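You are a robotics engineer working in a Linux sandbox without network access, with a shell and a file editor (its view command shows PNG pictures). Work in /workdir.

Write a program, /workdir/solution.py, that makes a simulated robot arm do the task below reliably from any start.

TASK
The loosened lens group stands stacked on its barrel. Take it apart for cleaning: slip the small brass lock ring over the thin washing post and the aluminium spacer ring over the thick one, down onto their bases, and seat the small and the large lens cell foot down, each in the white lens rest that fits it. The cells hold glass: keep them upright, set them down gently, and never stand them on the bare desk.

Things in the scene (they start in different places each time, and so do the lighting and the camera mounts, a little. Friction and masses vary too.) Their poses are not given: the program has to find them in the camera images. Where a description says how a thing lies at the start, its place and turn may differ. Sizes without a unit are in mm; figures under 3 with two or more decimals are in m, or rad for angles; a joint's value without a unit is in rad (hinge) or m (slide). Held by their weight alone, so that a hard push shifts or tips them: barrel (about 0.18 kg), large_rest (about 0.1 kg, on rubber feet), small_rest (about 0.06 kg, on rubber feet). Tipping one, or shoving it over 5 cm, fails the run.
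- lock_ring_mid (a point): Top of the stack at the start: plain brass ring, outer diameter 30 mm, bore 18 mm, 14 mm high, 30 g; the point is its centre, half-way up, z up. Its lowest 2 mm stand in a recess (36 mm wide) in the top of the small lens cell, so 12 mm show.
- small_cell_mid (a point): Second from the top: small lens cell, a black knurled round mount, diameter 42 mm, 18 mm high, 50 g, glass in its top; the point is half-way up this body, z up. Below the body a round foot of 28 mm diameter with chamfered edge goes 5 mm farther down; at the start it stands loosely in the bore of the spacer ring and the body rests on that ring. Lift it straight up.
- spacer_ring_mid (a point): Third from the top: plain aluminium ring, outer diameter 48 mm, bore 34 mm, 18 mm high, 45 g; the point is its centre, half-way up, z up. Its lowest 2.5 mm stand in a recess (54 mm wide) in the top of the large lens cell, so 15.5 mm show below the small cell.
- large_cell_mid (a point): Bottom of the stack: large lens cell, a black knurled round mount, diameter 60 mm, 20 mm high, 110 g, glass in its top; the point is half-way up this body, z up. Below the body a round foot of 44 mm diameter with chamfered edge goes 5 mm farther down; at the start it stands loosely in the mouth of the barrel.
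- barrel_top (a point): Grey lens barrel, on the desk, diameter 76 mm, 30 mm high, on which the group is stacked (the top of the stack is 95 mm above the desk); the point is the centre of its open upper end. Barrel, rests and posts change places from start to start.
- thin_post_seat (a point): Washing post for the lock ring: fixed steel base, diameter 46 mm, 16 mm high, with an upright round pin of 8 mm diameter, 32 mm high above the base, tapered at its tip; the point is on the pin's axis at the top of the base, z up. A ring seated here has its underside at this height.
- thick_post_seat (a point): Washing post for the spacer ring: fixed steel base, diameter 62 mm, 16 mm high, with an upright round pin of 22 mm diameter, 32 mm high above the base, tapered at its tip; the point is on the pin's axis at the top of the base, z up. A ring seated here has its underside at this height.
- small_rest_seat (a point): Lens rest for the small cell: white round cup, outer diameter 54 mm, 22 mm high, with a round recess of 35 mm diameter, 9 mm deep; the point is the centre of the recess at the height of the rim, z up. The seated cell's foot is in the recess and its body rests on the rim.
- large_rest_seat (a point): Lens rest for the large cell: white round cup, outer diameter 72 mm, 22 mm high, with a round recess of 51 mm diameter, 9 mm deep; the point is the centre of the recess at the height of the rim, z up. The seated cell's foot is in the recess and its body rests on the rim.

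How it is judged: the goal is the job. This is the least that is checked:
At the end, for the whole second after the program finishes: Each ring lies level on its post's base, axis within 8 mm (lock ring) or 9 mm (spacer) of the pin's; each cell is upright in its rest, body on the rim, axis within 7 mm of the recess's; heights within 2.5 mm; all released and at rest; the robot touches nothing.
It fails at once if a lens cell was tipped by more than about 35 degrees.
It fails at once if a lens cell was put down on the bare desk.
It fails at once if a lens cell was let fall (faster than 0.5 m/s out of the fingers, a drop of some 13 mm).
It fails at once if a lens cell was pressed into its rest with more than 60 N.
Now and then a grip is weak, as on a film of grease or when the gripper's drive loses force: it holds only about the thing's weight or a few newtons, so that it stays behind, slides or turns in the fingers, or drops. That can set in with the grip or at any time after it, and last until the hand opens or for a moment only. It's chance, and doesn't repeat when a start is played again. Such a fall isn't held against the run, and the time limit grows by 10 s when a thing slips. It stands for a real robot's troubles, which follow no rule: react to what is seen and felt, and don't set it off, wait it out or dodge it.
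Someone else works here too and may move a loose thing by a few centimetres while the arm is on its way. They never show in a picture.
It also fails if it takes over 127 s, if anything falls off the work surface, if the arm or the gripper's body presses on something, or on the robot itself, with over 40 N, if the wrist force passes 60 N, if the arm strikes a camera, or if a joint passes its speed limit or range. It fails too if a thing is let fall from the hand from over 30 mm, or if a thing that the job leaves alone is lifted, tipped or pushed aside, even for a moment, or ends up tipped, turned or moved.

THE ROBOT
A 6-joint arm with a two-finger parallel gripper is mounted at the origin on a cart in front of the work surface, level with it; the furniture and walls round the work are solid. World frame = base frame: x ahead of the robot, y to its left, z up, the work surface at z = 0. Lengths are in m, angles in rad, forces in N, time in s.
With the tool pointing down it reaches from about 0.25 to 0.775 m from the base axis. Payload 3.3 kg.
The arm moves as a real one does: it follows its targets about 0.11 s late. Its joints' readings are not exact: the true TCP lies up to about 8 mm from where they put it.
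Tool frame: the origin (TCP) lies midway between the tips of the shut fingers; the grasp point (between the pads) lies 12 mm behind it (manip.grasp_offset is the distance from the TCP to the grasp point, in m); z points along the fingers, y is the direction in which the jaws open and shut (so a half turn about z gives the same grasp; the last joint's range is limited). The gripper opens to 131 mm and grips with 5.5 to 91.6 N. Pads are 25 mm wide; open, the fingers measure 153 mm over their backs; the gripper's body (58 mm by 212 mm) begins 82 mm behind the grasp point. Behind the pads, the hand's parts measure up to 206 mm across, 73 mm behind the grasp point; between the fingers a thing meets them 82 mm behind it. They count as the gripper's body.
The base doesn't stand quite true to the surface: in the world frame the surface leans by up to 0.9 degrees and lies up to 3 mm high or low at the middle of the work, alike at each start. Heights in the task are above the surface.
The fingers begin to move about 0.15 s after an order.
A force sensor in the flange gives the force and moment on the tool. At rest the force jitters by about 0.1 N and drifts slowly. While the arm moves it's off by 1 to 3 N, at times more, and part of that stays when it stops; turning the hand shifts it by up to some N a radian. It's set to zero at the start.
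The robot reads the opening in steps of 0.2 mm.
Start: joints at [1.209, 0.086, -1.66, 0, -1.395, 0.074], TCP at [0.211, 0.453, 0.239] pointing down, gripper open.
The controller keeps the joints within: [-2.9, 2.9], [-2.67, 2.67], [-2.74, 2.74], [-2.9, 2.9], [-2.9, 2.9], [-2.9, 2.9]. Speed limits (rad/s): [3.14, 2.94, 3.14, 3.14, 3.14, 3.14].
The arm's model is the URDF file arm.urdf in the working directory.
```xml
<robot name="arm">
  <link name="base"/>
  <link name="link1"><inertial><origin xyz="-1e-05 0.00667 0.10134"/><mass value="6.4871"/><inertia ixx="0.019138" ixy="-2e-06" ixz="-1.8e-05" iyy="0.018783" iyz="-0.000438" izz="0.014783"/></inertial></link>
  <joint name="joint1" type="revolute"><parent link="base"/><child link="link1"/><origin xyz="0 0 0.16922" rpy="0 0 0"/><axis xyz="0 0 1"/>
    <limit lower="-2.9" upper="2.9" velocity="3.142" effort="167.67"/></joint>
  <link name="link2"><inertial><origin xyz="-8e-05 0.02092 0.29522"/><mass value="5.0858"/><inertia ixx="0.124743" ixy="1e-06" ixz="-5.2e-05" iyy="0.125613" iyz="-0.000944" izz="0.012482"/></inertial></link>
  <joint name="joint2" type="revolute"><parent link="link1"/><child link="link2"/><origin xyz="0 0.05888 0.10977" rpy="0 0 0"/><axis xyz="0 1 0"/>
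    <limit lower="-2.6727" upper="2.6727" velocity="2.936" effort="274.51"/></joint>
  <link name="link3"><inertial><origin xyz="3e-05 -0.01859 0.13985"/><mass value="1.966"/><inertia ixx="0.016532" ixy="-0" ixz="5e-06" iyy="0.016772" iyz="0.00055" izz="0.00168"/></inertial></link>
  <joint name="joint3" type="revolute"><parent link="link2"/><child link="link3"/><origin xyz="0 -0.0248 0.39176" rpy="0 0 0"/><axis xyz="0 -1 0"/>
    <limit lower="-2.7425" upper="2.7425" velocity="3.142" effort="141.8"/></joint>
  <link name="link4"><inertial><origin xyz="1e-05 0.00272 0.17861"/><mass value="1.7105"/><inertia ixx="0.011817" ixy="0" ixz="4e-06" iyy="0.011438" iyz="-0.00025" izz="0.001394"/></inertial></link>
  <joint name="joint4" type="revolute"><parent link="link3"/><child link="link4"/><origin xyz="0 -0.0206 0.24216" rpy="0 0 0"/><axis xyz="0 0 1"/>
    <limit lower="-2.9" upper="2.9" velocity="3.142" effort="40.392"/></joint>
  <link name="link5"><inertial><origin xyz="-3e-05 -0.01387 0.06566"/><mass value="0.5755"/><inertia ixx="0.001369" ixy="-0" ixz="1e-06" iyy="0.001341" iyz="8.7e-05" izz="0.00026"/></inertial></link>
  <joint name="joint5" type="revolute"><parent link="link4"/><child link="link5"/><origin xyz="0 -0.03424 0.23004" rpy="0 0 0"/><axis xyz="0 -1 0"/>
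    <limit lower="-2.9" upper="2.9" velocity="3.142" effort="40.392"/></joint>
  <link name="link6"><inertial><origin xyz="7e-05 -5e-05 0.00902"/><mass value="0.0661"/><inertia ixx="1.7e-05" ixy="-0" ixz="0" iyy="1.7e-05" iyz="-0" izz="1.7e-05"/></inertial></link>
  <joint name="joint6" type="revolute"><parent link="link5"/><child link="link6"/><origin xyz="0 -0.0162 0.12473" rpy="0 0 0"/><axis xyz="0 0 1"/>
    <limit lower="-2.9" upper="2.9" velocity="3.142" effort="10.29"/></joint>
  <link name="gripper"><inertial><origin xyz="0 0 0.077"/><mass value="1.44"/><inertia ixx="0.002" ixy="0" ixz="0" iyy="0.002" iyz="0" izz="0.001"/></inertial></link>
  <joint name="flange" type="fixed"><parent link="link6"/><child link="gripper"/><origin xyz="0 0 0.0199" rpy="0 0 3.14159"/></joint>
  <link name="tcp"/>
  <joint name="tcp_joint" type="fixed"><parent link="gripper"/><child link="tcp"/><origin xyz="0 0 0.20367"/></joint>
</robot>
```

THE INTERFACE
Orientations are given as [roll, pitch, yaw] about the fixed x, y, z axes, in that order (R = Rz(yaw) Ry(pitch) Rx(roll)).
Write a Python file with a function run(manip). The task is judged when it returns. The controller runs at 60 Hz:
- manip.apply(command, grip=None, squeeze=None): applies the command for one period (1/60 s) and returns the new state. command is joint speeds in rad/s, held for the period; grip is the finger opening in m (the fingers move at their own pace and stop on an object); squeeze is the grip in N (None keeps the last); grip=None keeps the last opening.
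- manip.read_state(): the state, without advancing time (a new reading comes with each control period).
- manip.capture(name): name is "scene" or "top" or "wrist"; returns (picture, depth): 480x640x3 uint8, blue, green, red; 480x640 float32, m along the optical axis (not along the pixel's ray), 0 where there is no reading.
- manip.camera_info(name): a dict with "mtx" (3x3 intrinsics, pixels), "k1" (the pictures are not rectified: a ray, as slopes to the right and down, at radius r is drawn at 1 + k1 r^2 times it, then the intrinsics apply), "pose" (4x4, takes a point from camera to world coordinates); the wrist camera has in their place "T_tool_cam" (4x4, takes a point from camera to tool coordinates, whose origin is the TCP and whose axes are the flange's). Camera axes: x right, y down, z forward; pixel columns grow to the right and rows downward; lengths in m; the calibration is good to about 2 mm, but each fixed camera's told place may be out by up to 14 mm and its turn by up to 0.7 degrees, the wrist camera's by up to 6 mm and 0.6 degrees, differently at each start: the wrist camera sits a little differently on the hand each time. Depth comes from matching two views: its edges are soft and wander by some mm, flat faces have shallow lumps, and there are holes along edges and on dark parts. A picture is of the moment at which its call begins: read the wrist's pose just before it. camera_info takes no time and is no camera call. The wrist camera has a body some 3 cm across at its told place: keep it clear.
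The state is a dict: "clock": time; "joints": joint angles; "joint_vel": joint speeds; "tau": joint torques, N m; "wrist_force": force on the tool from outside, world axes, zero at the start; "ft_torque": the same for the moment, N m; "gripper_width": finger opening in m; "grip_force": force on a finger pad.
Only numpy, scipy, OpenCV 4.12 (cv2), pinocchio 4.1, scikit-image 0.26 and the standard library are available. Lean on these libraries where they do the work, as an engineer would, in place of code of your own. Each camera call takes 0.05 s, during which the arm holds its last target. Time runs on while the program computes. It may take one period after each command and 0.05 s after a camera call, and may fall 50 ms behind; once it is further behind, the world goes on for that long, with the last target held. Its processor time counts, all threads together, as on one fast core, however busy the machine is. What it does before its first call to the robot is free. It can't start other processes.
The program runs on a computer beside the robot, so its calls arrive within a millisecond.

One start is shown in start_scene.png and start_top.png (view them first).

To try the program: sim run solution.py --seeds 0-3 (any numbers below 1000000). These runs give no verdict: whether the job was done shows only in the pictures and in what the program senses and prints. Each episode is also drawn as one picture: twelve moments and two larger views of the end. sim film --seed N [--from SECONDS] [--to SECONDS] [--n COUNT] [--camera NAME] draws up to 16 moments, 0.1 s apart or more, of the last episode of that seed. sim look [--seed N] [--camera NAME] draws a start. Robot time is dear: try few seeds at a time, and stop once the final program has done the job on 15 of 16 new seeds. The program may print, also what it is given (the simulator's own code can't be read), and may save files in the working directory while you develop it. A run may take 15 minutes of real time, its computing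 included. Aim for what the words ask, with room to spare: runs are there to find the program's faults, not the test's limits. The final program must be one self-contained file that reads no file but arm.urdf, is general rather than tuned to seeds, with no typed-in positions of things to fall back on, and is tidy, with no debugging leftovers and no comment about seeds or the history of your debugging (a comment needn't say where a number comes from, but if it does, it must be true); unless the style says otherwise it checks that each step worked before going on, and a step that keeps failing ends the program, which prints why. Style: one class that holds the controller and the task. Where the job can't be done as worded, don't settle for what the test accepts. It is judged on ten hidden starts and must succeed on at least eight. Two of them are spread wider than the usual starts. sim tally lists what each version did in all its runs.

View /workdir/start_scene.png

View /workdir/start_top.png

```bash
cd /workdir; ls -la; sim --help; sim run --help; nproc
```

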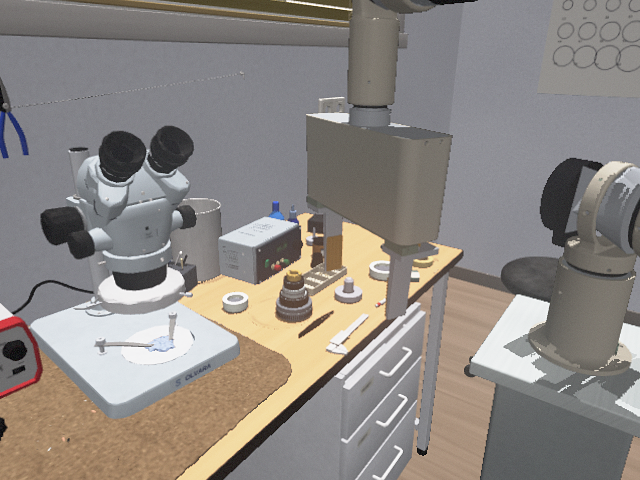

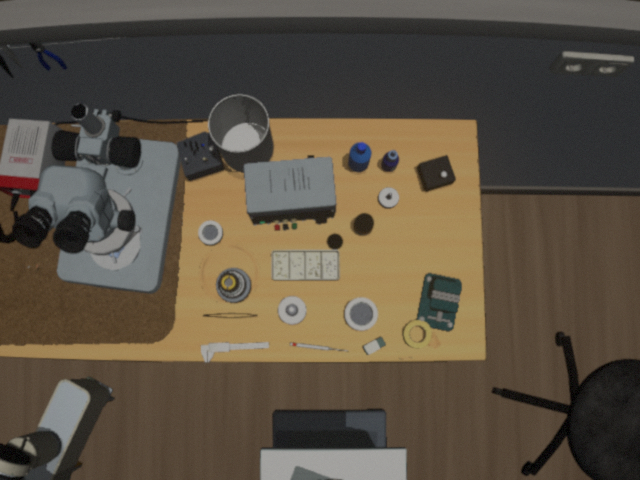

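```text
total 940
drwxr-xr-x  3 agent agent   4096 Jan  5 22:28 .
drwxr-xr-x 23 root  root    4096 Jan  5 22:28 ..
-rw-r--r--  1 agent agent   3051 Jan  1  1970 arm.urdf
drwxr-xr-x  2 agent agent   4096 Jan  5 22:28 pics
-rw-r--r--  1 agent agent 497512 Jan  1  1970 start_scene.png
-rw-r--r--  1 agent agent 444470 Jan  1  1970 start_top.png
usage: sim [-h] {run,look,film,tally} ...

positional arguments:
  {run,look,film,tally}

options:
  -h, --help            show this help message and exit
usage: sim run [-h] [--seeds SEEDS] [--film] program

positional arguments:
  program

options:
  -h, --help     show this help message and exit
  --seeds SEEDS
  --film
4
```

```bash
cd /workdir; sim look --help; sim film --help; for s in 1 2 3 4 5 6; do sim look --seed $s --camera top; done; sim look --seed 1 --camera wrist; ls pics; cat arm.urdf | head -5
```

```text
usage: sim look [-h] [--seed SEED] [--camera CAMERA]

options:
  -h, --help       show this help message and exit
  --seed SEED
  --camera CAMERA
usage: sim film [-h] [--seed SEED] [--from START] [--to STOP] [--n N]
                [--camera CAMERA]

options:
  -h, --help       show this help message and exit
  --seed SEED
  --from START
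  --to STOP
  --n N
  --camera CAMERA
picture: /workdir/pics/look_1.png
picture: /workdir/pics/look_2.png
picture: /workdir/pics/look_3.png
picture: /workdir/pics/look_4.png
picture: /workdir/pics/look_5.png
picture: /workdir/pics/look_6.png
picture: /workdir/pics/look_7.png
look_1.png
look_2.png
look_3.png
look_4.png
look_5.png
look_6.png
look_7.png
<robot name="arm">
  <link name="base"/>
  <link name="link1"><inertial><origin xyz="-1e-05 0.00667 0.10134"/><mass value="6.4871"/><inertia ixx="0.019138" ixy="-2e-06" ixz="-1.8e-05" iyy="0.018783" iyz="-0.000438" izz="0.014783"/></inertial></link>
  <joint name="joint1" type="revolute"><parent link="base"/><child link="link1"/><origin xyz="0 0 0.16922" rpy="0 0 0"/><axis xyz="0 0 1"/>
    <limit lower="-2.9" upper="2.9" velocity="3.142" effort="167.67"/></joint>
```

```bash
cd /workdir; cat > mont.py <<'E'
import cv2,sys,numpy as np
ims=[cv2.imread(f'pics/look_{i}.png') for i in range(1,7)]
print(ims[0].shape)
ims=[cv2.resize(i[80:390,130:520],None,fx=1.7,fy=1.7,interpolation=cv2.INTER_CUBIC) for i in ims]
cv2.imwrite('m.png',np.vstack([np.hstack(ims[:3]),np.hstack(ims[3:])]))
E
python3 mont.py; python3 -c "import matplotlib, pinocchio, scipy; print('ok')"
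```

View /workdir/m.png

View /workdir/pics/look_7.png

```text
(480, 640, 3)
Traceback (most recent call last):
  File "<string>", line 1, in <module>
    import matplotlib, pinocchio, scipy; print('ok')
    ^^^^^^^^^^^^^^^^^^^^^^^^^^^^^^^^^^^
ModuleNotFoundError: No module named 'matplotlib'
```

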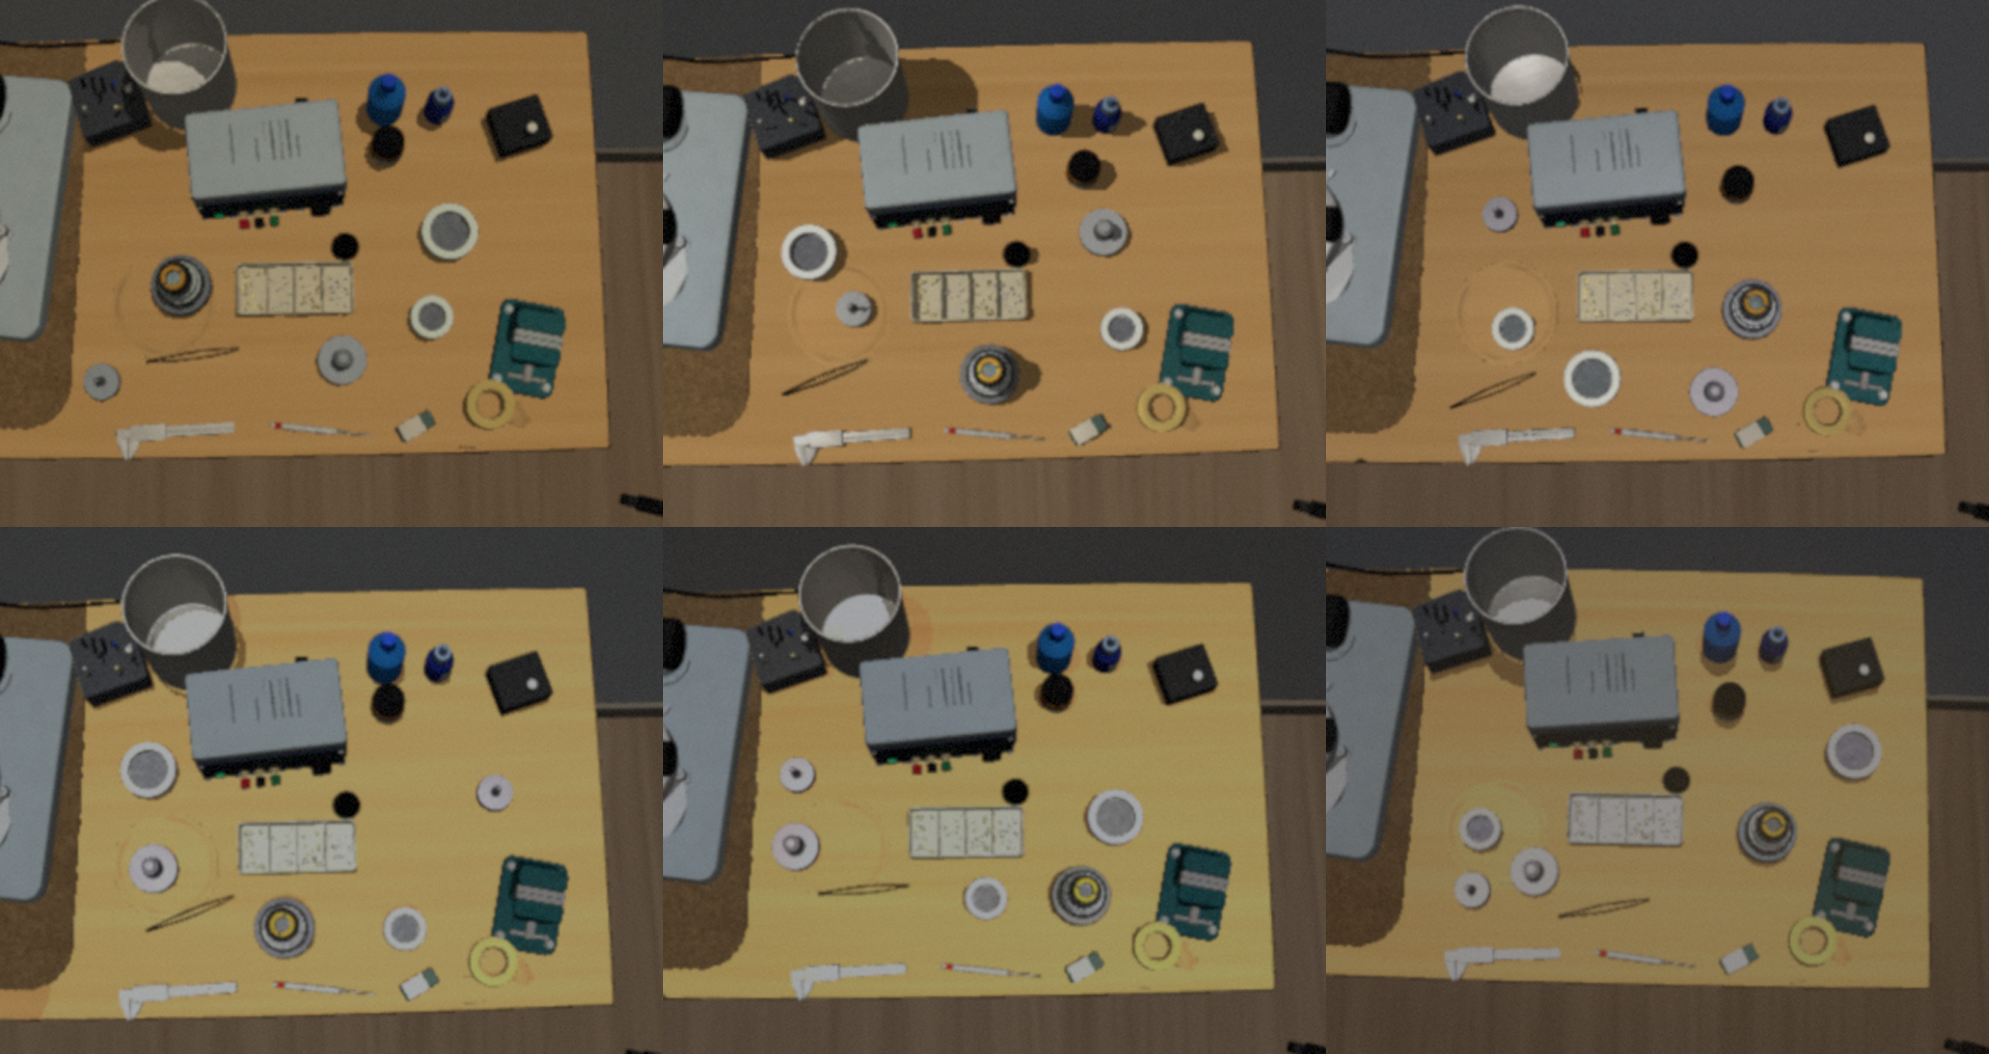

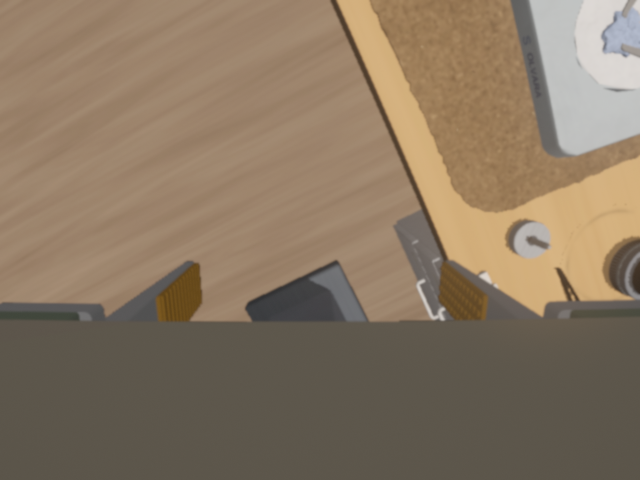

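```bash
cd /workdir; mkdir -p data; cat > p0.py <<'E'
import numpy as np, pickle, time, glob
def run(m):
    np.set_printoptions(precision=4,suppress=True)
    d={}
    print(m.read_state(), m.grasp_offset, [a for a in dir(m) if a[0]!='_'])
    for n in ['top','scene','wrist']:
        print(n,m.camera_info(n))
        d[n]=(m.camera_info(n),[m.capture(n) for _ in range(4)])
    pickle.dump(d,open('data/s%d.pkl'%(time.time()*1000%1e7),'wb'))
    print(m.read_state())
E
sim run p0.py --seeds 1-1; ls data
```

```text
seed 1: ran (1.9 s)
  peaks (forces smoothed over 0.04 s; joint_speed as a share of its limit): {'wrist_N': 0.02, 'joint_speed': 0.0}
  printed:
    {'clock': 0.0, 'joints': array([ 1.209 ,  0.0865, -1.6608,  0.0001, -1.3952,  0.074 ]), 'joint_vel': array([-0.0004,  0.0001, -0.0006, -0.0003, -0.0001,  0.0008]), 'tau': array([  0.091 , -28.7824,  19.0872,  -1.0352,   0.0234,   0.0614]), 'wrist_force': array([0., 0., 0.]), 'ft_torque': array([0.0085, 0.0057, 0.0032]), 'grip_force': 0.0, 'gripper_width': 0.131208} 0.0115 ['Unreachable', 'apply', 'camera_info', 'capture', 'grasp_offset', 'read_state']
    top {'mtx': array([[638.9299,   0.    , 326.8326],
           [  0.    , 638.9299, 245.2591],
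           [  0.    ,   0.    ,   1.    ]]), 'k1': -0.19358052607341159, 'pose': array([[-0.0189, -0.9914,  0.1294,  0.371 ],
           [-0.9998,  0.0201,  0.0084,  0.0147],
           [-0.0109, -0.1293, -0.9916,  1.3814],
           [ 0.    ,  0.    ,  0.    ,  1.    ]])}
    scene {'mtx': array([[479.3642,   0.    , 323.7896],
           [  0.    , 479.3642, 236.8775],
           [  0.    ,   0.    ,   1.    ]]), 'k1': 0.030841429480664897, 'pose': array([[-0.8333, -0.1904,  0.519 , -0.0103],
           [-0.5526,  0.3128, -0.7725,  0.9333],
           [-0.0153, -0.9305, -0.3659,  0.5004],
           [ 0.    ,  0.    ,  0.    ,  1.    ]])}
    wrist {'mtx': array([[350.2844,   0.    , 314.1053],
           [  0.    , 350.2844, 233.3569],
           [  0.    ,   0.    ,   1.    ]]), 'k1': -0.04273536594853087, 'T_tool_cam': array([[ 0.0001, -0.9759, -0.2182,  0.0665],
           [ 1.    , -0.0001,  0.0007, -0.008 ],
           [-0.0007, -0.2182,  0.9759, -0.182 ],
           [ 0.    ,  0.    ,  0.    ,  1.    ]])}
    {'clock': 0.6, 'joints': array([ 1.209 ,  0.0865, -1.6608,  0.0001, -1.3952,  0.074 ]), 'joint_vel': array([ 0.0006,  0.0001, -0.0008, -0.0004, -0.0006,  0.0006]), 'tau': array([  0.0451, -32.0236,  19.017 ,  -0.9996,   0.0776,  -0.0016]), 'wrist_force': array([-0.0067, -0.1367,  0.1072]), 'ft_torque': array([-0.0061,  0.0026, -0.0002]), 'grip_force': 0.0, 'gripper_width': 0.131208}
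1 run
s8181027.pkl
```

```bash
cd /workdir; cat > v.py <<'E'
import numpy as np,cv2,pickle,glob
def rays(info):
    K=info['mtx'];u,v=np.meshgrid(np.arange(640),np.arange(480))
    x=(u-K[0,2])/K[0,0];y=(v-K[1,2])/K[1,1];a,b=x,y
    for _ in range(15):
        f=1+info['k1']*(a*a+b*b);a=x/f;b=y/f
    return np.dstack([a,b,np.ones_like(a)])
def col(z,lo,hi,mask=None):
    c=cv2.applyColorMap(np.clip((np.nan_to_num(z)-lo)/(hi-lo)*255,0,255).astype(np.uint8),cv2.COLORMAP_TURBO)
    if mask is not None:c[mask]=0
    return c
if __name__=='__main__':
    d=pickle.load(open(glob.glob('data/s*.pkl')[0],'rb'))
    info,c=d['top'];T=info['pose']
    D=c[0][1];P=rays(info)*D[...,None]@T[:3,:3].T+T[:3,3]
    o=[]
    for k in (0,1):
        D=c[k][1];P=rays(info)*D[...,None]@T[:3,:3].T+T[:3,3]
        o.append(cv2.resize(col(P[...,2],-.02,.1,D==0)[80:390,130:520],None,fx=2.4,fy=2.4,interpolation=0))
    cv2.imwrite('m.png',np.hstack(o))
    info2,c2=d['scene'];T2=info2['pose'];D2=c2[0][1];P2=rays(info2)*D2[...,None]@T2[:3,:3].T+T2[:3,3]
    cv2.imwrite('m2.png',np.vstack([np.hstack([col(P[...,2],-.02,.6,D==0),col(P2[...,2],-.02,.7,D2==0)]),np.hstack([c[0][0],col(d['wrist'][1][0][1],0,.5,d['wrist'][1][0][1]==0)])]))
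    for u,v in [(190,305),(395,215),(480,335),(470,105),(285,165),(80,200),(75,230),(125,150),(160,230),(235,105),(357,130),(320,10),(320,25),(10,460)]: print(u,v,P[v,u].round(3))
    print(P[190:210,400:460,2].std(), (c[0][1]-c[1][1])[190:210,420:460].std())
E
python3 v.py
```

View /workdir/m.png

View /workdir/m2.png

```text
190 305 [0.425 0.323 0.02 ]
395 215 [ 0.616 -0.125 -0.002]
480 335 [ 0.348 -0.304 -0.007]
470 105 [ 0.872 -0.31  -0.011]
285 165 [0.707 0.109 0.101]
80 200 [0.589 0.438 0.362]
75 230 [0.371 0.015 1.381]
125 150 [0.72  0.415 0.203]
160 230 [0.591 0.393 0.012]
235 105 [0.873 0.227 0.014]
357 130 [ 0.776 -0.042  0.11 ]
320 10 [0.371 0.015 1.381]
320 25 [0.889 0.028 0.361]
10 460 [0.202 0.436 0.6  ]
0.069571144685162 0.09995682
```

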